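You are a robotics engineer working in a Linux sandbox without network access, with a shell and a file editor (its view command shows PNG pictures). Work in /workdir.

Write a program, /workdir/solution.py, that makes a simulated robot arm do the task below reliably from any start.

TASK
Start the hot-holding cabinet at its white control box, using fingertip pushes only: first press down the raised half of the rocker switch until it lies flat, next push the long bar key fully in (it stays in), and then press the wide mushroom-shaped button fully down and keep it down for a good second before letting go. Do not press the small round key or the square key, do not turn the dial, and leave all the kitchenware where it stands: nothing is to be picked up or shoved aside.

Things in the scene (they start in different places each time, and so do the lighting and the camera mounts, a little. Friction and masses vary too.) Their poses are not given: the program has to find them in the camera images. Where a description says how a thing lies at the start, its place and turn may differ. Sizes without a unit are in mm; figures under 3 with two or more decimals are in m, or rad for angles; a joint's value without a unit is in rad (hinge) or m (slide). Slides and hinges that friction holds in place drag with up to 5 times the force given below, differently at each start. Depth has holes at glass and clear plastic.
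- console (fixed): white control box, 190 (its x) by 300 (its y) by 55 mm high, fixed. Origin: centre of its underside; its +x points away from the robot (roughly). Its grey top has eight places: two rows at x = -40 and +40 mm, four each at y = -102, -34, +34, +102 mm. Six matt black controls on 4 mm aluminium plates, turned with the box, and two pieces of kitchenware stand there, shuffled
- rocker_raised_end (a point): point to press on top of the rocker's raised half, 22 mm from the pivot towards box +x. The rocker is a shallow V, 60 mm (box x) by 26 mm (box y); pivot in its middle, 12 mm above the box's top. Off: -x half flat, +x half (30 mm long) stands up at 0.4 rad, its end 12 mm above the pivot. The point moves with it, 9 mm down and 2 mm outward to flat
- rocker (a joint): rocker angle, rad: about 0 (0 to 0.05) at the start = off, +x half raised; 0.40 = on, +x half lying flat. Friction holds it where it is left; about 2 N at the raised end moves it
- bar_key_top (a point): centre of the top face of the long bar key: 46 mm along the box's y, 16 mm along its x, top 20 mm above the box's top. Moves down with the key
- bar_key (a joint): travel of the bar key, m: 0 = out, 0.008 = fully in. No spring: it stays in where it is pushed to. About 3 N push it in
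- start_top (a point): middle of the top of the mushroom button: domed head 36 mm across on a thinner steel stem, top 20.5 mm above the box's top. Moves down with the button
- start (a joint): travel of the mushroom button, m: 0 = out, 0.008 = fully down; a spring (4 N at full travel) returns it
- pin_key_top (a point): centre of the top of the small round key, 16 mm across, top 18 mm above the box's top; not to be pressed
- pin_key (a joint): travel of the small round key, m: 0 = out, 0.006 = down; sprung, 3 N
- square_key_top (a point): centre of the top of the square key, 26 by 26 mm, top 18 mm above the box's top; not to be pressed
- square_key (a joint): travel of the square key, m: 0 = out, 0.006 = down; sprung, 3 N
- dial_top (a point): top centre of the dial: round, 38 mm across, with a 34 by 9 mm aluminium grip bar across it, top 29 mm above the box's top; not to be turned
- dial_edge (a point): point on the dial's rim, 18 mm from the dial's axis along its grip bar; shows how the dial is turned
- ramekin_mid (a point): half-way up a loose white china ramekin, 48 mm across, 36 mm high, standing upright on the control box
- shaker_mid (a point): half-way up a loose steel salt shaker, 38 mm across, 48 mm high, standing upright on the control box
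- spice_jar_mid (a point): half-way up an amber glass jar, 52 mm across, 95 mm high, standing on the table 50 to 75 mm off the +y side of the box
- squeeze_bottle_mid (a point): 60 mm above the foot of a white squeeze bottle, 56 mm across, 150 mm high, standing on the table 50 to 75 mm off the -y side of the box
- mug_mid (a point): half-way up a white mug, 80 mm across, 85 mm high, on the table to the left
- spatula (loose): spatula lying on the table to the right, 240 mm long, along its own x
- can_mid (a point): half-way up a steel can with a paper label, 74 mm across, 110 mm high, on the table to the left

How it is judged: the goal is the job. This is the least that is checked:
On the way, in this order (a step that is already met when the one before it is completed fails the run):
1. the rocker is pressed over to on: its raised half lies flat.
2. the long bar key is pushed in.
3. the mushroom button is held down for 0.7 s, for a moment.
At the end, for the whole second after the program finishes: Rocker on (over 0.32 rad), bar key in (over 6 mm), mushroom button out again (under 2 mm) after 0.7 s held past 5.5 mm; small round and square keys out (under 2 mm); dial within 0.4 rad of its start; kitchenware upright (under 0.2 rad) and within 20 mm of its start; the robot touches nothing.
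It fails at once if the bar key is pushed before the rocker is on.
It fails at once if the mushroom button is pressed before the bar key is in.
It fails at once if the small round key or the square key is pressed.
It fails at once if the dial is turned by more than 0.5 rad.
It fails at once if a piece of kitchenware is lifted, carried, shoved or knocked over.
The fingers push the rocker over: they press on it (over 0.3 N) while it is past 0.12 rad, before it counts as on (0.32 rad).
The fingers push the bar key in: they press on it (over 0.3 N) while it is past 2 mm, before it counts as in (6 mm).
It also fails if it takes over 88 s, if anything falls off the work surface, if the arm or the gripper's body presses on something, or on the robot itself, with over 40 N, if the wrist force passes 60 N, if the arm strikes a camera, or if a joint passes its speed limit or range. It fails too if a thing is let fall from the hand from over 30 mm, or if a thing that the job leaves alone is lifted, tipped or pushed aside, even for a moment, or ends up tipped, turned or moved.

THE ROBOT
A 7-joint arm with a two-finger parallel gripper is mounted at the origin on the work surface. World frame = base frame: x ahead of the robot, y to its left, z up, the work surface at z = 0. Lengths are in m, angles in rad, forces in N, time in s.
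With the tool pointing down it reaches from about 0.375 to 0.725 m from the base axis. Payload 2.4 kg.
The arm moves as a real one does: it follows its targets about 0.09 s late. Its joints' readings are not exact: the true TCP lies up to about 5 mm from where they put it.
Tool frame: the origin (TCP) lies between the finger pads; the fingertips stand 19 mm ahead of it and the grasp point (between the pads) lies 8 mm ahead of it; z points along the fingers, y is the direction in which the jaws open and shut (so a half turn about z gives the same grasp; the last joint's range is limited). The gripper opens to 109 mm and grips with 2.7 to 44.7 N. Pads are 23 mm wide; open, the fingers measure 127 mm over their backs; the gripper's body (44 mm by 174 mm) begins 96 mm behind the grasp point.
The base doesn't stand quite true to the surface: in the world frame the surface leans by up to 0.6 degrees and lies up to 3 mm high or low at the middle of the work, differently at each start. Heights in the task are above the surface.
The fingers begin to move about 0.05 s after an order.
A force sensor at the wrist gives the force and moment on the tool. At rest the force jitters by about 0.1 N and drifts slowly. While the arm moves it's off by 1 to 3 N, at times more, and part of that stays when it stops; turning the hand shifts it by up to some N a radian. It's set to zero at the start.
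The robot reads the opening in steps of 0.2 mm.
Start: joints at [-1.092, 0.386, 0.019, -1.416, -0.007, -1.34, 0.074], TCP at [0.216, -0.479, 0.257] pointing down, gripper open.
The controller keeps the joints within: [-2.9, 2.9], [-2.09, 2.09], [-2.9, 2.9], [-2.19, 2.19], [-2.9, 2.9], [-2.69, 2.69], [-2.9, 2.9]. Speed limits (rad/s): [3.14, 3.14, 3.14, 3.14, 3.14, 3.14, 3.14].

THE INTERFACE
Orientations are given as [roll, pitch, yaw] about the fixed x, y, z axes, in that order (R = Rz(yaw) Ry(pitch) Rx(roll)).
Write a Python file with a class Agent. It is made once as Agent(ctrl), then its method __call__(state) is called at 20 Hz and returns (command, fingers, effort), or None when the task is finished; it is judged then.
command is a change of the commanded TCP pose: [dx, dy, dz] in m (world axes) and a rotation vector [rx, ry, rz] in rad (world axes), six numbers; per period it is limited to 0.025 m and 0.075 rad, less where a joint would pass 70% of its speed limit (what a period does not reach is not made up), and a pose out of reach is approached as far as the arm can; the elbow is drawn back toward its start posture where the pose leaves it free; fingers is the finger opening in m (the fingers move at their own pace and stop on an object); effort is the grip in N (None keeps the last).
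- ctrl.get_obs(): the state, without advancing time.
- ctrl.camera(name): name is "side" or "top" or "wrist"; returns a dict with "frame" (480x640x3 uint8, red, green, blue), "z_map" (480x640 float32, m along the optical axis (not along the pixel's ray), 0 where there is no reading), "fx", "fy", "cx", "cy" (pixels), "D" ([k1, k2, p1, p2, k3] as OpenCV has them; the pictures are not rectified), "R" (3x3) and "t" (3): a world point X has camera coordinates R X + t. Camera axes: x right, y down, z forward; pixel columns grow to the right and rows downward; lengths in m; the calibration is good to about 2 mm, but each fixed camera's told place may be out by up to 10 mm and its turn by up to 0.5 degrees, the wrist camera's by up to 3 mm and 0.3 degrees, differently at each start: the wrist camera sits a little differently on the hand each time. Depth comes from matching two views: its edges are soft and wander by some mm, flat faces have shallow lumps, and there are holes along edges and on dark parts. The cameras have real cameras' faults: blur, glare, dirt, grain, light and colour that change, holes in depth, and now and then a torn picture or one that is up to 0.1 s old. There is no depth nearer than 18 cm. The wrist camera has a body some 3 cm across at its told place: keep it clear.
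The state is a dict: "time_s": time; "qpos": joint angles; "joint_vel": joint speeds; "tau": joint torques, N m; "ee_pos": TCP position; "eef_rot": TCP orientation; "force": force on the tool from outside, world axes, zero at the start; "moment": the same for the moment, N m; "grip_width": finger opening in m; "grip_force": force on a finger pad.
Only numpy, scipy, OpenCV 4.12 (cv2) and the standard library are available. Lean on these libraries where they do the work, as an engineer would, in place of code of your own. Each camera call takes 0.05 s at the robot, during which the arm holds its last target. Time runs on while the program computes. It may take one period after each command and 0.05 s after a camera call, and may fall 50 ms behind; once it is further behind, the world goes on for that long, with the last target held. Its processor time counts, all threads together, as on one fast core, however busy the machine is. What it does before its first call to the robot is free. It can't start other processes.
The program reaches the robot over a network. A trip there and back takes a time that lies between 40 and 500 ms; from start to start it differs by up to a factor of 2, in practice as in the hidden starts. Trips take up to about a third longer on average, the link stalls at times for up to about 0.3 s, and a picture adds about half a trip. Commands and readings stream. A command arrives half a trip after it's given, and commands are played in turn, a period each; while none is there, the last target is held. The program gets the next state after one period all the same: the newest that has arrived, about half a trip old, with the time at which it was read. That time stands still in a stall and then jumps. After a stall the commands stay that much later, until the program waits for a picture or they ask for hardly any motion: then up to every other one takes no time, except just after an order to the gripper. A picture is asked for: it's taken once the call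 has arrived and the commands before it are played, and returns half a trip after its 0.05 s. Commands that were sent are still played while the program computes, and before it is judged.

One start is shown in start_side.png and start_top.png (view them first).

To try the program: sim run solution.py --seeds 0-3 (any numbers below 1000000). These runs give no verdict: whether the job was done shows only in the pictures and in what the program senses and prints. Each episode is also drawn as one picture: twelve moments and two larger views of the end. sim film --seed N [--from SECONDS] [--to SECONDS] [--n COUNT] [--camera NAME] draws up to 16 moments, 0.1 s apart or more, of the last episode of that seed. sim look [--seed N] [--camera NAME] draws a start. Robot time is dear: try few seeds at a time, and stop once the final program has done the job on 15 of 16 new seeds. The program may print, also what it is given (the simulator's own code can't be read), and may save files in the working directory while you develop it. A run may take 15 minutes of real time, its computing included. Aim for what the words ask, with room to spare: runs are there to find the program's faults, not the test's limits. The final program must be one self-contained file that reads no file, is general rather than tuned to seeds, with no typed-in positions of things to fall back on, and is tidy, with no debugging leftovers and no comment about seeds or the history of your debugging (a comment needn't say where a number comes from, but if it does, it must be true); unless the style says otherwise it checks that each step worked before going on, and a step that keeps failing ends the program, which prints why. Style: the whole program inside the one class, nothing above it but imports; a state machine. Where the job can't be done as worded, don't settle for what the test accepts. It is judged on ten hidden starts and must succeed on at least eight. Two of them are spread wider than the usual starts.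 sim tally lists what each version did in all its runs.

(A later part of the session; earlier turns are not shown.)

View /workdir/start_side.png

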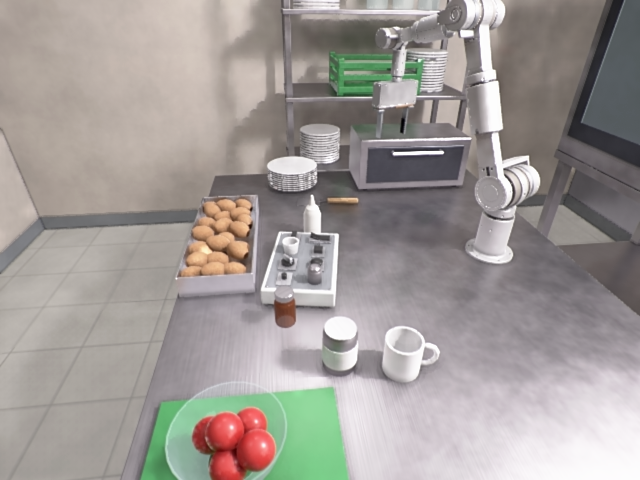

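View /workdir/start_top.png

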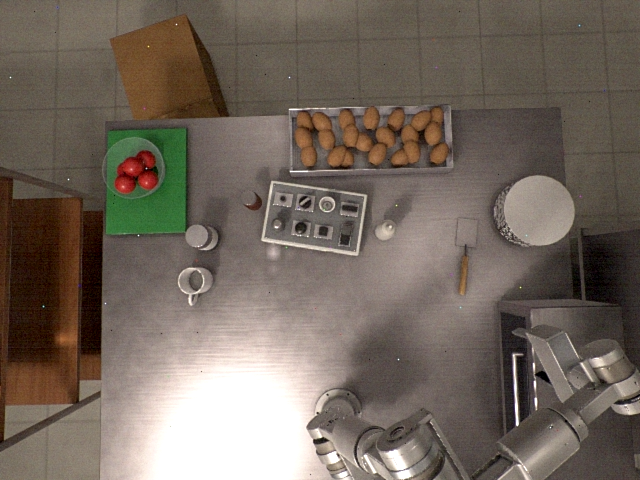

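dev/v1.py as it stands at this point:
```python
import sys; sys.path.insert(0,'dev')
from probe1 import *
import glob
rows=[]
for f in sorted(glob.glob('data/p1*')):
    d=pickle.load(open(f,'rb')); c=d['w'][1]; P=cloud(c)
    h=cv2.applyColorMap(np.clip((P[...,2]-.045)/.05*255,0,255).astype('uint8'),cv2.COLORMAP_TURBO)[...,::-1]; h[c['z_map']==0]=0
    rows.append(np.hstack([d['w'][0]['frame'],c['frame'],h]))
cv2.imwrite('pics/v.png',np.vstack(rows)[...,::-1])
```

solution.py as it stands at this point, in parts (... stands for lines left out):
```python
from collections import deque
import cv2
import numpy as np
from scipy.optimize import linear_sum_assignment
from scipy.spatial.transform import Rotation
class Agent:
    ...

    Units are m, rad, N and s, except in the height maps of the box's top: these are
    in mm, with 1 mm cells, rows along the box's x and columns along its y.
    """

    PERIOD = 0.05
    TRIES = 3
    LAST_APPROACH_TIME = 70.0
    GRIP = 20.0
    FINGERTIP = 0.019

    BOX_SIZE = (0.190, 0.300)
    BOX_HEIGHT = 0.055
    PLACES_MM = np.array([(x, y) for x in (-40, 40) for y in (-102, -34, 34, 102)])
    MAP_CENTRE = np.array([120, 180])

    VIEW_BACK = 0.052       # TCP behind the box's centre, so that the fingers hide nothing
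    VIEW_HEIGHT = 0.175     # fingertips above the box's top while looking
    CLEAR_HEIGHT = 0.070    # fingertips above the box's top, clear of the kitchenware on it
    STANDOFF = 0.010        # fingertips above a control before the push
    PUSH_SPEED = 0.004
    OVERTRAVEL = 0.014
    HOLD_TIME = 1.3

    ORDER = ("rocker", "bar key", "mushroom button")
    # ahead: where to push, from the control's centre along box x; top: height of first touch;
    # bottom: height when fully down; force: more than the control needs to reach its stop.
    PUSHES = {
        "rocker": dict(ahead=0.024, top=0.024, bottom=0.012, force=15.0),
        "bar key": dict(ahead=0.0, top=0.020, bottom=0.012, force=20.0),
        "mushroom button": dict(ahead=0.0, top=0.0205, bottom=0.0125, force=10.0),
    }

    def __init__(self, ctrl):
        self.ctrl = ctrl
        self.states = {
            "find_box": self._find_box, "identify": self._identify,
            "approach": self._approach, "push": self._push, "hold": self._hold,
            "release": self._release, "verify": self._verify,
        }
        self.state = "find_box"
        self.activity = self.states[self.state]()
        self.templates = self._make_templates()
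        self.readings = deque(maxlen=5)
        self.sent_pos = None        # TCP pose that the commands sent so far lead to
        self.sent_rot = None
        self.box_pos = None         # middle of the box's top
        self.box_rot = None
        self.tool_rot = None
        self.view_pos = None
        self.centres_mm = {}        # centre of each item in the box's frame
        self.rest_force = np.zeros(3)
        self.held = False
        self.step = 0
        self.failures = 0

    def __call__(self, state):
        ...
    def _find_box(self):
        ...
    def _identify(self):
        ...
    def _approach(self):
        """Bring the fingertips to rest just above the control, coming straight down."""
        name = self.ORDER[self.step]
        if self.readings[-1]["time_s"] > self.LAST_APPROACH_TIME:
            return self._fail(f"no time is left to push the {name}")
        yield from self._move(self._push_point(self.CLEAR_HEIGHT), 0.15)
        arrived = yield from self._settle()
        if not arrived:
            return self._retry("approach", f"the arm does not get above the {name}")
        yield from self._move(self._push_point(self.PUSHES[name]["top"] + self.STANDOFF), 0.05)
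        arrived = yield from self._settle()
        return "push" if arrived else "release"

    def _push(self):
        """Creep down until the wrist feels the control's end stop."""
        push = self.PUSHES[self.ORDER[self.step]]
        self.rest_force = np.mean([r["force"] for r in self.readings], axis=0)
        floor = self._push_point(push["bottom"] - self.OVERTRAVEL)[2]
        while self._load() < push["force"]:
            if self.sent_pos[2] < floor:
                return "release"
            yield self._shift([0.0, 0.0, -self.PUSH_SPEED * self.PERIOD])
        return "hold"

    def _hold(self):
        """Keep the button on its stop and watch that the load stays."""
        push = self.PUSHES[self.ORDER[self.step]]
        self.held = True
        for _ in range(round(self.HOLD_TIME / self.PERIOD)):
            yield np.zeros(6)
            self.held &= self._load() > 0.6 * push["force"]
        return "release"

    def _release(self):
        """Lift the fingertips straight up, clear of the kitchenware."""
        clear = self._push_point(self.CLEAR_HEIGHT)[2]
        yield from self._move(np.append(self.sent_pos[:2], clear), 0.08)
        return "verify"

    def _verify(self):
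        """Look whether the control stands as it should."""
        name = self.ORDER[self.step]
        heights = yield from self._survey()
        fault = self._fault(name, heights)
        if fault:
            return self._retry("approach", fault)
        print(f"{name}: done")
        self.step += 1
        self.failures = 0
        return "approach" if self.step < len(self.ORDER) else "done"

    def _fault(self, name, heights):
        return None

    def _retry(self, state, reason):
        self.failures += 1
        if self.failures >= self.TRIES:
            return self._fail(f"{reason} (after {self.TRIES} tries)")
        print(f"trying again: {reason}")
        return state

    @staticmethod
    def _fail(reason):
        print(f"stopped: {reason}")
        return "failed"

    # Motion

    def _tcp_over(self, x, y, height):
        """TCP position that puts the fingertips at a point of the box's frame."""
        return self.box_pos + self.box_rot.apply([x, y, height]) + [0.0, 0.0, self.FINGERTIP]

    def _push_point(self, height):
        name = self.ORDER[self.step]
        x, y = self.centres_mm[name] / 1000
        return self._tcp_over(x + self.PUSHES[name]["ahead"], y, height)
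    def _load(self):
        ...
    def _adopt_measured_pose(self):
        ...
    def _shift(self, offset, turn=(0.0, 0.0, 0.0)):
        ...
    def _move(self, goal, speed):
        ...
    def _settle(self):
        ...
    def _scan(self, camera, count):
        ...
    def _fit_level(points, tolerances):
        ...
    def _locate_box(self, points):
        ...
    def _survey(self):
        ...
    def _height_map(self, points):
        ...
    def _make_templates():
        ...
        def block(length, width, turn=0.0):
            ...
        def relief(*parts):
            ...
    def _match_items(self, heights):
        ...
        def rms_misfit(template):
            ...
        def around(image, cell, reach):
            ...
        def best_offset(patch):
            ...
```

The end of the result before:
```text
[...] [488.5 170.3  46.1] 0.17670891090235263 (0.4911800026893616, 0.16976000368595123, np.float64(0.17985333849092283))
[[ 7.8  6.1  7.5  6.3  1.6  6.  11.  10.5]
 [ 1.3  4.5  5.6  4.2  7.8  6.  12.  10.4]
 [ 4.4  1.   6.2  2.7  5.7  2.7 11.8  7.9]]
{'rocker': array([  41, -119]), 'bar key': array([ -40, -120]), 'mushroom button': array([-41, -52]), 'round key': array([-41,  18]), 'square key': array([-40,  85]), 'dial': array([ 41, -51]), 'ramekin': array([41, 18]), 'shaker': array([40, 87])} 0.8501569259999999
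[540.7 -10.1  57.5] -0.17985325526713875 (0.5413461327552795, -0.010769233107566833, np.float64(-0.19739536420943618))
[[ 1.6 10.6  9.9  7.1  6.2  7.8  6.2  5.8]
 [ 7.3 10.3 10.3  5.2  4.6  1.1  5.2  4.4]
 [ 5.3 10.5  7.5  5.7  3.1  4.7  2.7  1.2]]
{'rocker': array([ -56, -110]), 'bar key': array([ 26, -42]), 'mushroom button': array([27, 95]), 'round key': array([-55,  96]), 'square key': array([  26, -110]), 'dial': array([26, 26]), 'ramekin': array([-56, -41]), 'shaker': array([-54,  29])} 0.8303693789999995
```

```bash
cd /workdir; cat solution.py dev/log.py > dev/logged.py; sim run dev/logged.py --seeds 0-1
cat > dev/tr.py <<'E'
import sys,pickle,glob,numpy as np
np.set_printoptions(precision=1,suppress=True,linewidth=200)
for f in sorted(glob.glob('data/r_*'))[-int(sys.argv[1]):]:
    L=pickle.load(open(f,'rb')); print(f); k=0; last=None
    for s,step,t,p,c,F,M,g in L['tr']:
        k=0 if s!=last else k+1; last=s
        if k==0 or (s in('push','hold') and k%5==0) or (s=='release' and k<20 and k%4==0): print(s,step,round(t,2),p*1000,round(c[2]*1000,1),F,round(g*1000,1))
E
python3 dev/tr.py 2
```

```text
seed 0: ran (47.8 s, 0.34 s of it while the program computed)
  peaks (forces smoothed over 0.04 s; joint_speed as a share of its limit): {'wrist_N': 30.99, 'joint_speed': 0.25}
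  printed:
    rocker: done
    bar key: done
    mushroom button: done
    /workdir/data/r_1799215916598.pkl [ 0.542 -0.142  0.053] [ 0.007  0.013 -0.38 ]
seed 1: ran (47.38 s, 0.28 s of it while the program computed)
  peaks (forces smoothed over 0.04 s; joint_speed as a share of its limit): {'wrist_N': 29.84, 'joint_speed': 0.26}
  printed:
    rocker: done
    bar key: done
    mushroom button: done
    /workdir/data/r_1799215916232.pkl [0.49  0.171 0.051] [-0.002  0.019  0.165]
seed 0 drawn, picture: /workdir/pics/film_12_0.png
seed 1 drawn, picture: /workdir/pics/film_12_1.png
2 run
data/r_1799215916232.pkl
find_box 0 0.0 [ 215.9 -476.6  256.2] 256.2 [0. 0. 0.] 108.8
identify 0 2.67 [422.6 122.6 258.1] 255.1 [0.5 1.4 1.2] 0.5
approach 0 4.05 [-135.1   96.2  171.4] 171.1 [ 0.   1.3 -0.3] 0.5
push 0 8.53 [ 0.7  0.2 33.8] 33.6 [-0.1  0.1 -0. ] 0.5
push 0 8.77 [ 0.2  0.1 33.4] 32.6 [0.1 0.1 0.1] 0.5
push 0 9.02 [ 0.3  0.1 33. ] 31.6 [-0.1  0.1 -0.2] 0.5
push 0 9.28 [ 0.8  0.2 32.2] 30.6 [0.  0.4 0. ] 0.5
push 0 9.53 [ 0.9  0.2 31.3] 29.6 [-0.2  0.2  0. ] 0.5
push 0 9.78 [ 1.1  0.3 30.4] 28.6 [-0.1  0.1  0.3] 0.5
push 0 10.03 [ 1.3  0.3 29.6] 27.6 [-0.3  0.  -0.1] 0.5
push 0 10.28 [ 1.6  0.3 28.7] 26.6 [ 0.3 -0.1 -0.1] 0.5
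push 0 10.53 [ 1.4  0.3 27.6] 25.6 [ 0.2  0.3 -0.1] 0.5
push 0 10.78 [ 1.1  0.3 26.4] 24.6 [ 0.1  0.1 -0.1] 0.5
push 0 11.03 [ 1.   0.2 25.3] 23.6 [0.3 0.4 0.1] 0.5
push 0 11.27 [ 1.   0.2 24.5] 22.6 [-0.2  0.   1.1] 0.5
push 0 11.53 [ 1.1  0.3 24.1] 21.6 [-0.9 -0.5  5.1] 0.5
push 0 11.78 [ 1.4  0.3 23.1] 20.6 [-0.8 -0.1  4.8] 0.5
push 0 12.03 [ 1.7  0.4 22.2] 19.6 [-0.2 -0.4  5.3] 0.5
push 0 12.28 [ 1.9  0.4 21.3] 18.6 [-0.2  0.   5.4] 0.5
push 0 12.53 [ 2.1  0.5 20.3] 17.6 [-0.1  0.1  5.8] 0.5
push 0 12.78 [ 2.4  0.5 19.4] 16.6 [-0.5  0.3  5.7] 0.5
push 0 13.02 [ 2.6  0.5 18.4] 15.6 [ 0.  -0.2  5.6] 0.5
push 0 13.28 [ 2.7  0.6 17.3] 14.6 [0.2 0.4 5.6] 0.5
push 0 13.53 [ 2.9  0.6 16.3] 13.6 [0.2 0.3 5.7] 0.5
push 0 13.77 [ 2.9  0.6 15.4] 12.6 [0.4 0.4 5.1] 0.5
push 0 14.03 [ 3.   0.6 14.4] 11.6 [0.2 0.2 5.1] 0.5
push 0 14.28 [ 3.   0.6 13.6] 10.6 [0.1 0.5 7. ] 0.5
push 0 14.53 [ 3.   0.7 13.3] 9.6 [0.1 0.4 8.6] 0.5
push 0 14.78 [ 3.   0.7 13.1] 8.6 [-0.6  0.4 12.4] 0.5
hold 0 14.93 [ 3.   0.7 13. ] 8.2 [-1.7  0.6 15.2] 0.5
hold 0 15.17 [ 3.   0.7 13. ] 8.2 [-2.9  0.4 19.2] 0.5
hold 0 15.43 [ 3.   0.6 12.9] 8.2 [-3.1  0.3 20.6] 0.5
hold 0 15.68 [ 3.   0.7 13. ] 8.2 [-3.2  0.3 20.3] 0.5
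hold 0 15.93 [ 3.   0.6 12.9] 8.2 [-3.3  0.5 20.5] 0.5
hold 0 16.18 [ 3.   0.7 12.9] 8.2 [-3.2  0.2 20.8] 0.5
release 0 16.23 [ 3.   0.7 12.9] 8.8 [-3.2  0.3 20.9] 0.5
release 0 16.43 [ 3.   0.7 12.9] 21.9 [-3.2  0.4 21. ] 0.5
release 0 16.63 [ 3.   0.6 13. ] 45.1 [-2.   0.6 20.2] 0.5
release 0 16.82 [-2.1 -0.  16.7] 64.8 [-0.8  0.5 -1.5] 0.5
verify 0 17.02 [-0.1  0.4 40.4] 70.3 [ 0.3 -0.   0.2] 0.5
approach 1 19.18 [-31.9 117.2 168.6] 168.0 [-0.1 -0.5 -0. ] 0.5
push 1 23.07 [ 0.6  0.7 30. ] 29.8 [-0.1  0.3  0.1] 0.5
push 1 23.32 [ 0.5  0.7 29.9] 28.8 [-0.2 -0.   0. ] 0.5
push 1 23.57 [ 0.5  0.7 29.5] 27.8 [-0.3  0.2 -0.1] 0.5
push 1 23.82 [ 0.5  0.7 28.4] 26.8 [ 0.5 -0.5 -0.1] 0.5
push 1 24.06 [ 0.5  0.7 27.5] 25.8 [-0.2 -0.2 -0.6] 0.5
push 1 24.32 [ 0.5  0.7 26.4] 24.8 [-0.2 -0.1  0.1] 0.5
push 1 24.57 [ 0.5  0.7 25.4] 23.8 [-0.2 -0.3 -0.3] 0.5
push 1 24.82 [ 0.5  0.7 24.4] 22.8 [-0.1 -0.  -0.2] 0.5
push 1 25.07 [ 0.5  0.7 23.4] 21.8 [ 0.2 -0.3 -0.1] 0.5
push 1 25.32 [ 0.5  0.7 22.4] 20.8 [ 0.3 -0.1  0.1] 0.5
push 1 25.57 [ 0.5  0.7 21.4] 19.8 [-0.1 -0.1 -0.2] 0.5
push 1 25.82 [ 0.5  0.6 20.7] 18.8 [-0.5 -0.   2.3] 0.5
push 1 26.07 [ 0.5  0.6 19.6] 17.8 [-0.4 -0.4  2.3] 0.5
push 1 26.32 [ 0.5  0.6 18.4] 16.8 [-0.3 -0.1  2.2] 0.5
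push 1 26.57 [ 0.5  0.6 17.4] 15.8 [-0.7 -0.4  2. ] 0.5
push 1 26.82 [ 0.5  0.6 16.4] 14.8 [-0.9 -0.8  2.5] 0.5
push 1 27.07 [ 0.4  0.6 15.4] 13.8 [-0.9 -0.5  2.5] 0.5
push 1 27.31 [ 0.4  0.6 14.4] 12.8 [-1.  -0.8  2. ] 0.5
push 1 27.57 [ 0.4  0.6 13.4] 11.8 [-1.1 -0.5  2.2] 0.5
push 1 27.82 [ 0.4  0.6 12.6] 10.8 [-2.  -0.3  5.5] 0.5
push 1 28.07 [ 0.4  0.6 12.5] 9.8 [-3.3 -0.2 11.3] 0.5
push 1 28.32 [ 0.4  0.6 12.3] 8.8 [-4.5 -0.2 17. ] 0.5
hold 1 28.47 [ 0.4  0.6 12.2] 8.4 [-5.5 -0.1 20.6] 0.5
hold 1 28.71 [ 0.4  0.6 12.1] 8.4 [-7.2  0.  25.9] 0.5
hold 1 28.98 [ 0.4  0.6 12. ] 8.4 [-7.9  0.  28.6] 0.5
hold 1 29.21 [ 0.4  0.6 12. ] 8.4 [-7.7  0.1 28.5] 0.5
hold 1 29.47 [ 0.4  0.6 12. ] 8.4 [-7.8  0.1 28.3] 0.5
hold 1 29.72 [ 0.4  0.6 12. ] 8.4 [-7.8  0.1 28.4] 0.5
release 1 29.77 [ 0.4  0.6 12. ] 9.0 [-8.1  0.2 28.4] 0.5
release 1 29.97 [ 0.4  0.6 12. ] 22.1 [-7.8  0.1 28.5] 0.5
release 1 30.18 [ 0.4  0.6 12. ] 45.2 [-7.2  0.3 27.9] 0.5
release 1 30.37 [-0.8  0.3 17. ] 64.8 [ 0.7 -0.4 -0.6] 0.5
verify 1 30.57 [-0.4  0.2 41.5] 70.5 [ 0.9 -0.6 -0.6] 0.5
approach 2 32.47 [-19.4  49.3 168.8] 167.7 [-0.3 -0.2  0.1] 0.5
push 2 36.58 [ 0.9 -1.1 30.5] 30.3 [ 0.1 -0.1 -0.1] 0.5
push 2 36.83 [ 0.9 -1.2 30.5] 29.3 [-0.1 -0.2  0. ] 0.5
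push 2 37.08 [ 1.  -1.3 30. ] 28.3 [-0.  -0.1  0.5] 0.5
push 2 37.33 [ 0.9 -1.2 28.9] 27.3 [0.1 0.1 0.2] 0.5
push 2 37.58 [ 0.8 -1.  27.9] 26.3 [ 0.1  0.2 -0.2] 0.5
push 2 37.81 [ 0.8 -0.9 27. ] 25.3 [0.1 0.3 0.2] 0.5
push 2 38.08 [ 0.8 -0.9 25.9] 24.3 [-0.1  0.4  0. ] 0.5
push 2 38.33 [ 0.8 -0.9 24.9] 23.3 [0.2 0.  0.1] 0.5
push 2 38.58 [ 0.8 -0.9 23.9] 22.3 [0.3 0.3 0.1] 0.5
push 2 38.83 [ 0.8 -0.9 22.9] 21.3 [0.3 0.4 0.3] 0.5
push 2 39.08 [ 0.8 -0.9 21.9] 20.3 [-0.2  0.3  0. ] 0.5
push 2 39.33 [ 0.8 -0.9 21. ] 19.3 [-0.4  0.6  1.1] 0.5
push 2 39.58 [ 0.8 -0.9 20. ] 18.3 [-0.5  0.2  1.6] 0.5
push 2 39.81 [ 0.8 -0.9 19.1] 17.3 [-0.6  0.6  1.8] 0.5
push 2 40.07 [ 0.8 -0.9 18. ] 16.3 [-0.8  0.1  2. ] 0.5
push 2 40.33 [ 0.8 -0.9 17.2] 15.3 [-1.2  0.2  2.3] 0.5
push 2 40.58 [ 0.8 -0.9 16.3] 14.3 [-1.   0.1  2.6] 0.5
push 2 40.83 [ 0.7 -0.9 15.2] 13.3 [-1.1  0.6  3. ] 0.5
push 2 41.08 [ 0.7 -0.9 14.3] 12.3 [-1.3  0.3  3.7] 0.5
push 2 41.33 [ 0.7 -0.9 13.2] 11.3 [-1.5  0.3  4.2] 0.5
hold 2 41.58 [ 0.7 -0.9 13. ] 10.5 [-3.5  0.3 10.5] 0.5
hold 2 41.83 [ 0.7 -0.9 12.8] 10.5 [-4.9  0.3 16.3] 0.5
hold 2 42.08 [ 0.8 -0.9 12.7] 10.5 [-6.   0.4 20. ] 0.5
hold 2 42.33 [ 0.8 -0.9 12.7] 10.5 [-5.9  0.4 19.8] 0.5
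hold 2 42.58 [ 0.8 -0.9 12.7] 10.5 [-5.9  0.3 19.7] 0.5
hold 2 42.82 [ 0.8 -0.9 12.7] 10.5 [-5.9  0.3 19.5] 0.5
release 2 42.88 [ 0.8 -0.9 12.7] 11.1 [-6.   0.2 19.4] 0.5
release 2 43.06 [ 0.8 -0.9 12.7] 25.3 [-6.   0.3 19.3] 0.5
release 2 43.28 [ 0.7 -0.9 12.8] 49.4 [-4.2  0.9 17.8] 0.5
release 2 43.48 [ 0.5 -1.  22.3] 67.4 [0.3 0.6 0.7] 0.5
verify 2 43.63 [-0.9 -1.3 41.2] 71.1 [ 0.2 -0.2  0.9] 0.5
done 3 44.98 [438.2 162.6 239.8] 239.8 [ 0.  -0.2 -0.1] 0.5
data/r_1799215916598.pkl
find_box 0 0.0 [ 218.1 -475.7  254.9] 254.9 [0. 0. 0.] 108.8
identify 0 1.87 [ 453.6 -168.9  257.6] 254.7 [ 0.1  0.4 -0.3] 0.5
approach 0 3.02 [-111.4    7.5  182.1] 181.5 [-0.5 -0.  -0.3] 0.5
push 0 7.53 [ 0.4 -0.4 33.9] 33.7 [0.1 0.1 0.1] 0.5
push 0 7.78 [-0.1 -0.3 33.6] 32.7 [ 0.2  0.6 -0.3] 0.5
push 0 8.03 [-0.2 -0.2 32.9] 31.7 [-0.1  0.1  0.2] 0.5
push 0 8.28 [ 0.3 -0.3 32.2] 30.7 [-0.1  0.3  0.3] 0.5
push 0 8.52 [ 0.5 -0.4 31.4] 29.7 [-0.4  0.2  0.3] 0.5
push 0 8.78 [ 0.8 -0.4 30.6] 28.7 [0.2 0.2 0.2] 0.5
push 0 9.03 [ 1.1 -0.5 29.8] 27.7 [-0.5 -0.1  0.4] 0.5
push 0 9.28 [ 1.2 -0.5 28.8] 26.7 [-0.3  0.1  0.7] 0.5
push 0 9.52 [ 0.7 -0.4 27.5] 25.7 [-0.2  0.  -0.1] 0.5
push 0 9.78 [ 0.6 -0.4 26.4] 24.7 [-0.4 -0.3  0.2] 0.5
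push 0 10.03 [ 0.5 -0.4 25.4] 23.7 [-0.5  0.  -0. ] 0.5
push 0 10.28 [ 0.6 -0.4 24.6] 22.7 [-0.5 -0.   1.8] 0.5
push 0 10.53 [ 0.7 -0.5 24. ] 21.7 [-1.2  0.6  4.2] 0.5
push 0 10.76 [ 1.  -0.6 22.9] 20.7 [-0.6  0.1  4.7] 0.5
push 0 11.03 [ 1.4 -0.7 21.5] 19.7 [-0.2  0.   4.2] 0.5
push 0 11.28 [ 1.5 -0.8 20.7] 18.7 [ 0.7 -0.5  4.2] 0.5
push 0 11.53 [ 1.6 -0.8 19.8] 17.7 [ 2.3 -0.8  4.6] 0.5
push 0 11.78 [ 1.8 -0.9 18.9] 16.7 [ 4.5 -0.9  5.1] 0.5
push 0 12.03 [ 1.2 -0.8 17.7] 15.7 [ 4.3 -1.4  4.4] 0.5
push 0 12.28 [ 0.5 -0.6 16.3] 14.7 [ 3.8 -0.7  4.5] 0.5
push 0 12.53 [ 0.4 -0.6 15.3] 13.7 [ 3.9 -0.7  4.4] 0.5
push 0 12.78 [ 0.5 -0.6 14.3] 12.7 [ 4.1 -0.7  4.5] 0.5
push 0 13.03 [ 0.5 -0.6 13.8] 11.7 [ 3.7 -1.1  6.9] 0.5
push 0 13.28 [ 0.5 -0.6 13.6] 10.7 [ 2.6 -0.6 10.2] 0.5
push 0 13.53 [ 0.5 -0.6 13.6] 9.7 [ 1.2 -0.1 14.2] 0.5
hold 0 13.58 [ 0.5 -0.6 13.5] 9.7 [ 1.   0.  15.1] 0.5
hold 0 13.81 [ 0.5 -0.6 13.5] 9.7 [-0.2  0.3 18.5] 0.5
hold 0 14.08 [ 0.5 -0.6 13.5] 9.7 [-0.1  0.4 19.3] 0.5
hold 0 14.33 [ 0.5 -0.6 13.5] 9.7 [ 0.   0.4 19. ] 0.5
hold 0 14.57 [ 0.5 -0.6 13.5] 9.7 [-0.   0.4 19.6] 0.5
hold 0 14.82 [ 0.5 -0.6 13.5] 9.7 [-0.   0.5 19.6] 0.5
release 0 14.86 [ 0.5 -0.6 13.5] 10.3 [-0.1  0.3 19.6] 0.5
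release 0 15.06 [ 0.5 -0.6 13.5] 23.1 [-0.   0.7 19.5] 0.5
release 0 15.28 [ 0.5 -0.6 13.5] 45.7 [ 0.7  0.2 19.2] 0.5
release 0 15.47 [-6.8  2.1 15.8] 64.9 [-1.4  1.1 -1.2] 0.5
verify 0 15.65 [-1.2  1.6 38.8] 70.6 [ 0.7 -1.  -0.2] 0.5
approach 1 17.38 [-62.   65.8 180. ] 179.3 [-0.2  0.   0.1] 0.5
push 1 22.02 [ 0.2 -0.3 30.1] 29.9 [-0.1 -0.1 -0.1] 0.5
push 1 22.27 [ 0.1 -0.3 30. ] 28.9 [-0.3  0.1  0. ] 0.5
push 1 22.51 [ 0.1 -0.3 29.6] 27.9 [-0.2  0.2  0. ] 0.5
push 1 22.77 [ 0.1 -0.4 28.5] 26.9 [-0.2 -0.2 -0.2] 0.5
push 1 23.02 [ 0.1 -0.4 27.5] 25.9 [-0.3 -0.2  0.1] 0.5
push 1 23.27 [ 0.1 -0.3 26.5] 24.9 [-0.5 -0.1 -0.4] 0.5
push 1 23.5 [ 0.2 -0.1 25.6] 23.9 [-0.3  0.1 -0.3] 0.5
push 1 23.77 [ 0.2 -0.1 24.4] 22.9 [-0.4 -0.3 -0.1] 0.5
push 1 24.02 [ 0.2 -0.  23.4] 21.9 [-0.3 -0.  -0.7] 0.5
push 1 24.06 [ 0.2 -0.1 23.3] 20.9 [-0.2 -0.3 -0.9] 0.5
push 1 24.52 [ 0.2 -0.2 22.2] 19.9 [-0.4 -0.5  0. ] 0.5
push 1 24.76 [ 0.1 -0.3 21.6] 18.9 [-1.4  0.4  2.4] 0.5
push 1 25.02 [ 0.1 -0.3 20.4] 17.9 [-0.9  0.1  2.3] 0.5
push 1 25.27 [ 0.1 -0.2 19.2] 16.9 [-1.1  0.1  2.3] 0.5
push 1 25.52 [ 0.1 -0.2 18.2] 15.9 [-1.   0.2  2.3] 0.5
push 1 25.76 [ 0.1 -0.2 17.2] 14.9 [-1.   0.3  2.9] 0.5
push 1 26.01 [ 0.1 -0.2 16.2] 13.9 [-1.2  0.   2.9] 0.5
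push 1 26.26 [ 0.1 -0.2 15.2] 12.9 [-1.2  0.   2.3] 0.5
push 1 26.52 [ 0.1 -0.2 14.1] 11.9 [-1.5  0.2  2.3] 0.5
push 1 26.77 [ 0.1 -0.2 13.6] 10.9 [-2.2  0.2  5.1] 0.5
push 1 26.92 [ 0.1 -0.2 13.5] 9.9 [-3.   0.7  7.7] 0.5
push 1 27.25 [ 0.1 -0.2 13.4] 8.9 [-4.1  1.9 12.9] 0.5
push 1 27.52 [ 0.1 -0.2 13.3] 7.9 [-5.2  3.1 17.5] 0.5
hold 1 27.72 [ 0.1 -0.3 13.2] 7.3 [-6.1  3.7 20.5] 0.5
hold 1 27.98 [ 0.1 -0.3 13.1] 7.3 [-7.7  4.6 24.7] 0.5
hold 1 28.22 [ 0.1 -0.3 13. ] 7.3 [-8.6  5.4 28.7] 0.5
hold 1 28.42 [ 0.1 -0.3 13. ] 7.3 [-8.8  5.6 29.3] 0.5
hold 1 28.72 [ 0.1 -0.3 13. ] 7.3 [-8.5  5.5 29.2] 0.5
hold 1 28.94 [ 0.1 -0.3 13. ] 7.3 [-8.4  5.5 29.2] 0.5
release 1 29.01 [ 0.1 -0.3 13. ] 7.9 [-8.4  5.7 29.1] 0.5
release 1 29.22 [ 0.1 -0.3 13. ] 21.2 [-8.4  5.4 28.7] 0.5
release 1 29.4 [ 0.1 -0.3 13. ] 44.8 [-8.5  5.4 29.1] 0.5
release 1 29.62 [-1.1 -0.7 16.2] 64.7 [-0.7  0.3 -1.9] 0.5
verify 1 29.81 [-1.  -0.8 39.6] 70.7 [-0.4  0.7 -0.3] 0.5
approach 2 31.52 [-111.7  -63.2  178.9] 178.4 [-0.1 -0.3 -0.4] 0.5
push 2 36.25 [ 0.5  0.  30.6] 30.4 [ 0.1  0.1 -0. ] 0.5
push 2 36.51 [ 0.5  0.1 30.6] 29.4 [-0.   0.1 -0.2] 0.5
push 2 36.75 [ 0.5  0.1 29.9] 28.4 [-0.5 -0.  -0.5] 0.5
push 2 37.01 [ 0.4  0.1 28.9] 27.4 [ 0.2  0.2 -0.5] 0.5
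push 2 37.25 [ 0.4  0.1 27.9] 26.4 [-0.1 -0.3 -0.3] 0.5
push 2 37.5 [ 0.4  0.1 26.9] 25.4 [ 0.2 -0.6 -0.3] 0.5
push 2 37.73 [ 0.4  0.1 26. ] 24.4 [-0.4 -0.3 -0.1] 0.5
push 2 38.0 [ 0.4  0.1 24.9] 23.4 [-0.2  0.1 -0.4] 0.5
push 2 38.26 [ 0.4  0.1 23.9] 22.4 [ 0.  -0.2 -0.6] 0.5
push 2 38.51 [ 0.4  0.1 22.9] 21.4 [-0.1 -0.2 -0.4] 0.5
push 2 38.76 [ 0.4  0.1 21.9] 20.4 [ 0.2 -0.   0.1] 0.5
push 2 39.0 [ 0.4  0.1 21.1] 19.4 [-0.6  0.4  0.8] 0.5
push 2 39.25 [ 0.4  0.1 20. ] 18.4 [-1.   0.6  1.2] 0.5
push 2 39.49 [ 0.4  0.1 19. ] 17.4 [-0.9  0.4  1.5] 0.5
push 2 39.75 [ 0.4  0.1 18. ] 16.4 [-0.9  0.5  2. ] 0.5
push 2 39.99 [ 0.4  0.1 17. ] 15.4 [-0.7  0.7  2.1] 0.5
push 2 40.24 [ 0.4  0.1 16. ] 14.4 [-1.2  0.4  2.5] 0.5
push 2 40.51 [ 0.4  0.1 14.9] 13.4 [-1.5  0.6  3.1] 0.5
push 2 40.74 [ 0.4  0.1 14. ] 12.4 [-1.6  0.8  3.5] 0.5
push 2 41.0 [ 0.4  0.1 13.7] 11.4 [-3.   1.5  7.4] 0.5
hold 2 41.19 [ 0.4  0.1 13.6] 10.8 [-3.6  1.6 10.2] 0.5
hold 2 41.45 [ 0.4  0.1 13.5] 10.8 [-4.6  2.  14.2] 0.5
hold 2 41.71 [ 0.4  0.1 13.5] 10.8 [-5.3  2.1 15. ] 0.5
hold 2 41.95 [ 0.4  0.1 13.5] 10.8 [-5.1  2.2 15. ] 0.5
hold 2 42.18 [ 0.4  0.1 13.5] 10.8 [-5.1  2.2 15. ] 0.5
hold 2 42.45 [ 0.4  0.1 13.5] 10.8 [-5.   2.1 14.9] 0.5
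release 2 42.5 [ 0.4  0.1 13.5] 11.4 [-5.1  2.1 14.7] 0.5
release 2 42.69 [ 0.4  0.1 13.5] 25.6 [-5.   2.3 14.9] 0.5
release 2 42.91 [ 0.4  0.1 13.5] 49.5 [-3.5  2.3 14. ] 0.5
release 2 43.1 [ 0.3  0.1 21.3] 67.4 [ 1.4 -0.2  0.1] 0.5
verify 2 43.23 [-1.4  0.5 37.5] 70.5 [ 0.  -0.1  0.2] 0.5
done 3 45.45 [ 493.4 -122.   250.7] 250.7 [-0.3 -0.2 -0.9] 0.5
```

```bash
cd /workdir; cat > dev/h.py <<'E'
import sys,pickle,glob,numpy as np
np.set_printoptions(precision=1,suppress=True,linewidth=200)
for f in sorted(glob.glob('data/r_*'))[-int(sys.argv[1]):]:
    L=pickle.load(open(f,'rb')); print(f)
    for H,_ in L['maps']:
        def m(n,dx=0,a=3,b=7):
            i,j=L['c'][n]+[120+dx,180]; return np.nanmedian(H[i-a:i+a+1,j-b:j+b+1])
        print(np.array([m('rocker',d) for d in(-22,-18,-10,0,10,18,22)]),np.array([m('bar key',0,3,14),m('mushroom button',0,6,6),m('round key',0,3,3),m('square key',0,6,6)]))
E
python3 dev/h.py 2
```

View /workdir/pics/film_12_1.png

```text
data/r_1799215916232.pkl
[11.4 11.2 11.4 11.9 15.4 19.6 20.8] [19.5 20.  17.7 17.6]
[20.8 19.4 15.8 12.  11.4 11.6 11.5] [19.4 20.1 17.6 17.4]
[20.8 19.3 15.7 12.2 11.5 11.9 11.8] [11.3 20.  17.3 17.3]
[20.5 19.1 15.6 11.7 11.5 11.6 11.5] [11.3 20.  17.4 17.5]
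data/r_1799215916598.pkl
[12.1 11.9 12.1 12.2 16.  18.6 20.1] [19.5 20.  17.6 17.6]
[20.9 19.3 15.6 12.  11.8 11.7 11.6] [19.5 20.1 17.8 17.4]
[20.9 19.1 15.7 12.  11.8 11.6 11.5] [11.6 19.9 17.8 17.5]
[20.8 19.1 15.8 12.  11.6 11.6 11.6] [11.4 20.1 17.7 17.4]
```

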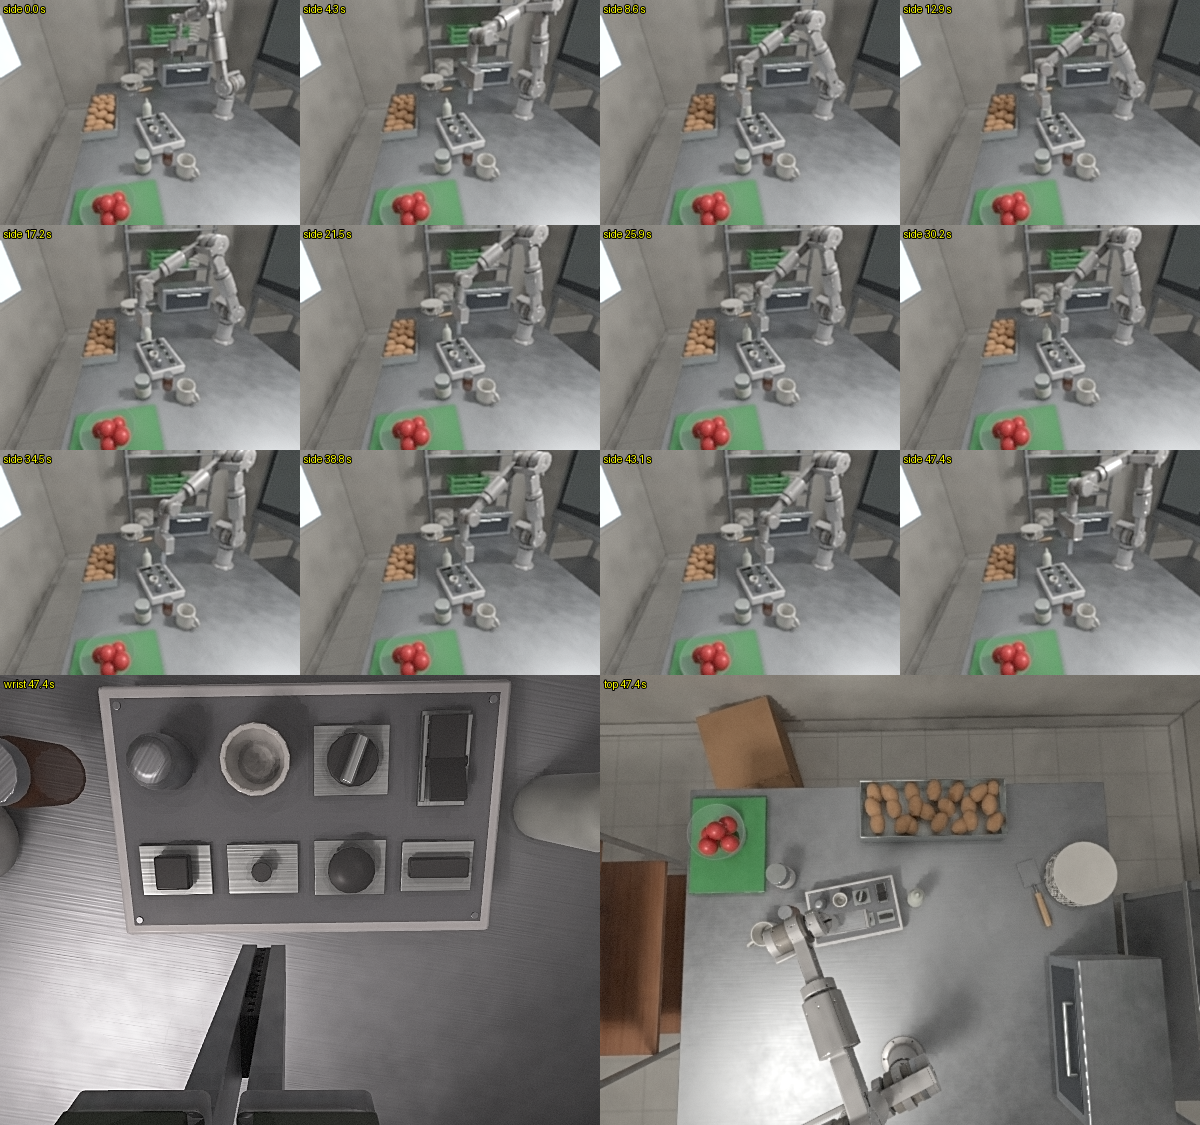

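```bash
cd /workdir; python3 - <<'E'
s=open('solution.py').read()
def rep(a,b):
    global s
    assert s.count(a)==1,a
    s=s.replace(a,b)
rep("LAST_APPROACH_TIME = 70.0","LAST_APPROACH_TIME = 68.0")
rep('''    STANDOFF = 0.010        # fingertips above a control before the push
    PUSH_SPEED = 0.004
    OVERTRAVEL = 0.014
    HOLD_TIME = 1.3
''','''    STANDOFF = 0.009        # fingertips above a control before the push
    PUSH_SPEED = 0.005
    CREEP_SPEED = 0.0016
    MAX_LEAD = 0.003        # command ahead of the readings, beyond which a push only creeps
    OVERTRAVEL = 0.012      # command past the expected stop, at which a push is given up
    HOLD_TIME = 1.1
''')
rep('''bottom=0.012, force=20.0''','''bottom=0.012, force=19.0''')
rep('''bottom=0.0125, force=10.0''','''bottom=0.0125, force=9.0''')
rep('''        yield from self._move(self._push_point(self.CLEAR_HEIGHT), 0.15)
''','''        self.held = False
        yield from self._move(self._push_point(self.CLEAR_HEIGHT), 0.15)
''')
a=s.index("    def _push(self):"); b=s.index("    def _retry(")
s=s[:a]+'''    def _push(self):
        """Go down until the wrist feels the control's end stop.

        Commands still on their way turn into force at the stop, so the push slows
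        down as soon as they run far ahead of the readings.
        """
        name = self.ORDER[self.step]
        push = self.PUSHES[name]
        self.rest_force = np.mean([r["force"] for r in self.readings], axis=0)
        floor = self._push_point(push["bottom"] - self.OVERTRAVEL)[2]
        while self._load() < push["force"] + self.RETRY_FORCE * self.failures:
            if self.sent_pos[2] < floor:
                return "release"
            lead = self.readings[-1]["ee_pos"][2] - self.sent_pos[2]
            speed = self.PUSH_SPEED if lead < self.MAX_LEAD else self.CREEP_SPEED
            yield self._shift([0.0, 0.0, -speed * self.PERIOD])
        return "hold" if name == "mushroom button" else "release"

    def _hold(self):
        """Keep the button down, watching that the fingertips stay loaded and at its stop."""
        push = self.PUSHES["mushroom button"]
        highest = self._push_point(push["bottom"] + 0.005)[2]
        until = self.readings[-1]["time_s"] + self.HOLD_TIME
        while self.readings[-1]["time_s"] < until:
            if self._load() < 0.6 * push["force"] or self.readings[-1]["ee_pos"][2] > highest:
                return "release"
            yield np.zeros(6)
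        self.held = True
        return "release"

    def _release(self):
        """Ease off the control, then lift the fingertips straight up, clear of the kitchenware."""
        yield from self._move(self.sent_pos + [0.0, 0.0, 0.016], 0.02)
        clear = self._push_point(self.CLEAR_HEIGHT)[2]
        yield from self._move(np.append(self.sent_pos[:2], clear), 0.08)
        return "verify"

    def _verify(self):
        """Look whether the control stands as it should."""
        name = self.ORDER[self.step]
        push = self.PUSHES[name]
        heights = yield from self._survey()
        height = None if heights is None else self._control_height(heights, name)
        if height is None:
            return self._retry("verify", f"the {name} can't be seen")
        if name != "mushroom button":
            if height > push["bottom"] + 0.0008:
                return self._retry("approach", f"the {name} is not fully down")
        elif not self.held:
            return self._retry("approach", f"the {name} was not held fully down")
        elif height < push["top"] - 0.002:
            return self._retry("verify", f"the {name} has not come back out")
        print(f"{name}: done, it now stands {1000 * height:.1f} mm high")
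        self.step += 1
        self.failures = 0
        return "approach" if self.step < len(self.ORDER) else "done"

'''+s[b:]
rep("    HOLD_TIME = 1.1\n","    RETRY_FORCE = 4.0       # added to the push at each further try\n    HOLD_TIME = 1.1\n")
rep("ahead=0.024, top","ahead=0.023, top")
s+='''
    def _control_height(self, heights, name):
        """Height (m) of a control where it is pushed, or None if too little of it is seen."""
        row, col = self.centres_mm[name] + self.MAP_CENTRE
        row += round(1000 * self.PUSHES[name]["ahead"])
        patch = heights[row - 4:row + 3, col - 8:col + 9]
        return np.nanmedian(patch) / 1000 if np.isfinite(patch).sum() >= 10 else None
'''
open('solution.py','w').write(s)
E
cat > dev/sum.py <<'E'
import sys,pickle,glob,numpy as np,cv2; sys.path.insert(0,'.')
from solution import Agent
np.set_printoptions(precision=1,suppress=True,linewidth=200)
A=Agent(None); ims=[]
for f in sorted(glob.glob('data/r_*'))[-int(sys.argv[1]):]:
    L=pickle.load(open(f,'rb')); print(f,L['tr'][-1][:3])
    for k in range(3):
        T=[r for r in L['tr'] if r[1]==k and r[0] in('push','hold','release')]
        if not T: continue
        t=np.array([r[2] for r in T]); p=np.array([r[3] for r in T])*1000; F=np.array([r[5] for r in T]); i=F[:,2].argmax()
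        mid=(p[:i,2]>p[i,2]+2)&(p[:i,2]<p[i,2]+5); low=p[:,2]<p[i,2]+10; dn=t[(p[:,2]<p[i,2]+.7)]
        print('  ',k,'stop',p[i],'Fmax %.1f slide %.1f down %.2fs dur %.1f'%(np.linalg.norm(F[i]),np.median(F[:i,2][mid]),np.ptp(dn),np.ptp(t)),'xy dev',abs(p[low,:2]).max(0))
    H0,H1=L['maps'][0][0],L['maps'][-1][0]
    o=[]
    for n in('ramekin','shaker','dial'):
        i,j=L['c'][n]+[120,180]; r=[]
        for H in(H0,H1):
            m=cv2.moments((np.nan_to_num(H[i-30:i+31,j-30:j+31])>24).astype('uint8')); r.append([m['m10']/m['m00'],m['m01']/m['m00'],np.degrees(.5*np.arctan2(2*m['mu11'],m['mu20']-m['mu02']))])
        o.append((n,np.diff(r,axis=0)[0][:3 if n=='dial' else 2].round(1).tolist()))
    print('   ',o)
    W=[c['frame'][:300] for n,c in L['shots'] if n=='wrist']; im=np.hstack([W[0],W[-1]]).astype('f4'); ims.append(cv2.resize(np.clip(im*110/im.mean(),0,255).astype('uint8'),None,fx=.7,fy=.7))
if len(ims)%2: ims.append(ims[0]*0)
cv2.imwrite('pics/v.png',np.hstack([np.vstack(ims[::2]),np.vstack(ims[1::2])])[...,::-1])
E
cat solution.py dev/log.py > dev/logged.py; sim run dev/logged.py --seeds 2-7; python3 dev/sum.py 6
```

View /workdir/pics/v.png

```text
seed 2: ran (43.43 s, 0.38 s of it while the program computed)
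  peaks (forces smoothed over 0.04 s; joint_speed as a share of its limit): {'wrist_N': 21.96, 'joint_speed': 0.25}
  printed:
    rocker: done, it now stands 11.7 mm high
    bar key: done, it now stands 11.4 mm high
    mushroom button: done, it now stands 20.1 mm high
    /workdir/data/r_1799216242223.pkl [ 0.54 -0.01  0.05] [ 0.002  0.007 -0.191]
seed 3: ran (46.35 s, 0.23 s of it while the program computed)
  peaks (forces smoothed over 0.04 s; joint_speed as a share of its limit): {'wrist_N': 22.45, 'joint_speed': 0.23}
  printed:
    rocker: done, it now stands 11.6 mm high
    bar key: done, it now stands 11.3 mm high
    mushroom button: done, it now stands 20.0 mm high
    /workdir/data/r_1799216243790.pkl [0.548 0.055 0.05 ] [0.002 0.001 0.494]
seed 4: ran (43.17 s, 0.32 s of it while the program computed)
  peaks (forces smoothed over 0.04 s; joint_speed as a share of its limit): {'wrist_N': 21.56, 'joint_speed': 0.27}
  printed:
    rocker: done, it now stands 11.5 mm high
    bar key: done, it now stands 11.4 mm high
    mushroom button: done, it now stands 19.8 mm high
    /workdir/data/r_1799216242269.pkl [0.55  0.036 0.051] [-0.006  0.015 -0.161]
seed 5: ran (43.62 s, 0.21 s of it while the program computed)
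  peaks (forces smoothed over 0.04 s; joint_speed as a share of its limit): {'wrist_N': 22.95, 'joint_speed': 0.26}
  printed:
    rocker: done, it now stands 11.3 mm high
    bar key: done, it now stands 11.5 mm high
    mushroom button: done, it now stands 20.0 mm high
    /workdir/data/r_1799216243549.pkl [0.541 0.038 0.049] [ 0.     0.01  -0.588]
seed 6: ran (45.89 s, 0.23 s of it while the program computed)
  peaks (forces smoothed over 0.04 s; joint_speed as a share of its limit): {'wrist_N': 21.51, 'joint_speed': 0.25}
  printed:
    rocker: done, it now stands 11.5 mm high
    bar key: done, it now stands 11.5 mm high
    mushroom button: done, it now stands 20.1 mm high
    /workdir/data/r_1799216276655.pkl [0.567 0.056 0.055] [0.003 0.016 0.185]
seed 7: ran (43.74 s, 0.21 s of it while the program computed)
  peaks (forces smoothed over 0.04 s; joint_speed as a share of its limit): {'wrist_N': 21.01, 'joint_speed': 0.27}
  printed:
    rocker: done, it now stands 11.3 mm high
    bar key: done, it now stands 11.5 mm high
    mushroom button: done, it now stands 19.8 mm high
    /workdir/data/r_1799216276087.pkl [0.497 0.12  0.055] [ 0.002  0.005 -0.214]
seed 2 drawn, picture: /workdir/pics/film_18_2.png
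seed 3 drawn, picture: /workdir/pics/film_18_3.png
seed 4 drawn, picture: /workdir/pics/film_18_4.png
seed 5 drawn, picture: /workdir/pics/film_18_5.png
seed 6 drawn, picture: /workdir/pics/film_18_6.png
seed 7 drawn, picture: /workdir/pics/film_18_7.png
6 run
data/r_1799216242223.pkl ('done', 3, 41.1167)
   0 stop [ 0.4 -0.1 13.2] Fmax 20.8 slide 2.6 down 1.19s dur 6.0 xy dev [4.8 0.9]
   1 stop [ 0.2 -0.  13.6] Fmax 22.0 slide 3.0 down 1.57s dur 5.6 xy dev [2.4 0.2]
   2 stop [ 0.1 -0.6 14.8] Fmax 17.9 slide 2.5 down 2.25s dur 6.0 xy dev [1.4 0.8]
    [('ramekin', [-0.5, -1.5]), ('shaker', [0.2, 0.4]), ('dial', [0.3, 0.2, -0.1])]
data/r_1799216242269.pkl ('done', 3, 40.6917)
   0 stop [ 2.8  0.1 16.5] Fmax 17.4 slide 5.7 down 1.66s dur 6.4 xy dev [2.8 1.4]
   1 stop [-0.1  0.1 16. ] Fmax 21.7 slide 2.7 down 1.88s dur 5.3 xy dev [2.3 0.2]
   2 stop [ 0.5  0.5 16.8] Fmax 16.8 slide 2.5 down 2.10s dur 5.5 xy dev [1.3 1. ]
    [('ramekin', [-0.8, 0.1]), ('shaker', [0.5, 0.0]), ('dial', [0.1, 0.2, -1.1])]
data/r_1799216243549.pkl ('done', 3, 41.2167)
   0 stop [ 0.3 -0.9 14.1] Fmax 17.8 slide 3.5 down 1.42s dur 5.9 xy dev [5.6 3.7]
   1 stop [ 0.  -0.5 14.1] Fmax 22.7 slide 2.3 down 1.80s dur 5.5 xy dev [2.2 1.4]
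   2 stop [-0.  -0.2 14.6] Fmax 18.5 slide 2.8 down 2.20s dur 6.1 xy dev [1.6 0.6]
    [('ramekin', [0.2, 1.0]), ('shaker', [0.0, 0.0]), ('dial', [-0.3, -0.1, 0.5])]
data/r_1799216243790.pkl ('done', 3, 44.0417)
   0 stop [-0.  -0.  12.5] Fmax 16.6 slide 1.6 down 1.83s dur 6.8 xy dev [4.  0.5]
   1 stop [ 0.   0.  11.7] Fmax 22.2 slide 2.5 down 1.85s dur 6.1 xy dev [3.3 0.3]
   2 stop [ 0.1 -0.  12.3] Fmax 16.7 slide 2.6 down 2.06s dur 6.5 xy dev [2.3 0.7]
    [('ramekin', [-0.6, 0.1]), ('shaker', [-0.2, -0.6]), ('dial', [-0.3, 0.2, -2.2])]
data/r_1799216276087.pkl ('done', 3, 41.65)
   0 stop [ 0.  -0.6 12.4] Fmax 17.7 slide 2.2 down 1.41s dur 6.6 xy dev [4.5 2.4]
   1 stop [-0.1 -0.1 12.4] Fmax 21.2 slide 2.0 down 1.90s dur 6.0 xy dev [2.9 1.5]
   2 stop [-0.2 -0.  11.9] Fmax 17.7 slide 2.8 down 1.95s dur 6.5 xy dev [1.8 0.3]
    [('ramekin', [-0.2, 0.4]), ('shaker', [-0.3, -0.3]), ('dial', [0.3, 0.1, -0.7])]
data/r_1799216276655.pkl ('done', 3, 43.5583)
   0 stop [ 0.7  0.  10.8] Fmax 20.5 slide 4.7 down 1.20s dur 6.6 xy dev [5.4 1. ]
   1 stop [-0.1 -0.  10.8] Fmax 21.8 slide 3.1 down 2.00s dur 6.5 xy dev [2.4 0.3]
   2 stop [ 0.1  0.1 11.4] Fmax 15.9 slide 2.8 down 2.05s dur 6.6 xy dev [0.8 0.1]
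    [('ramekin', [-0.6, 0.5]), ('shaker', [0.2, -0.3]), ('dial', [-0.4, 0.1, -0.2])]
```

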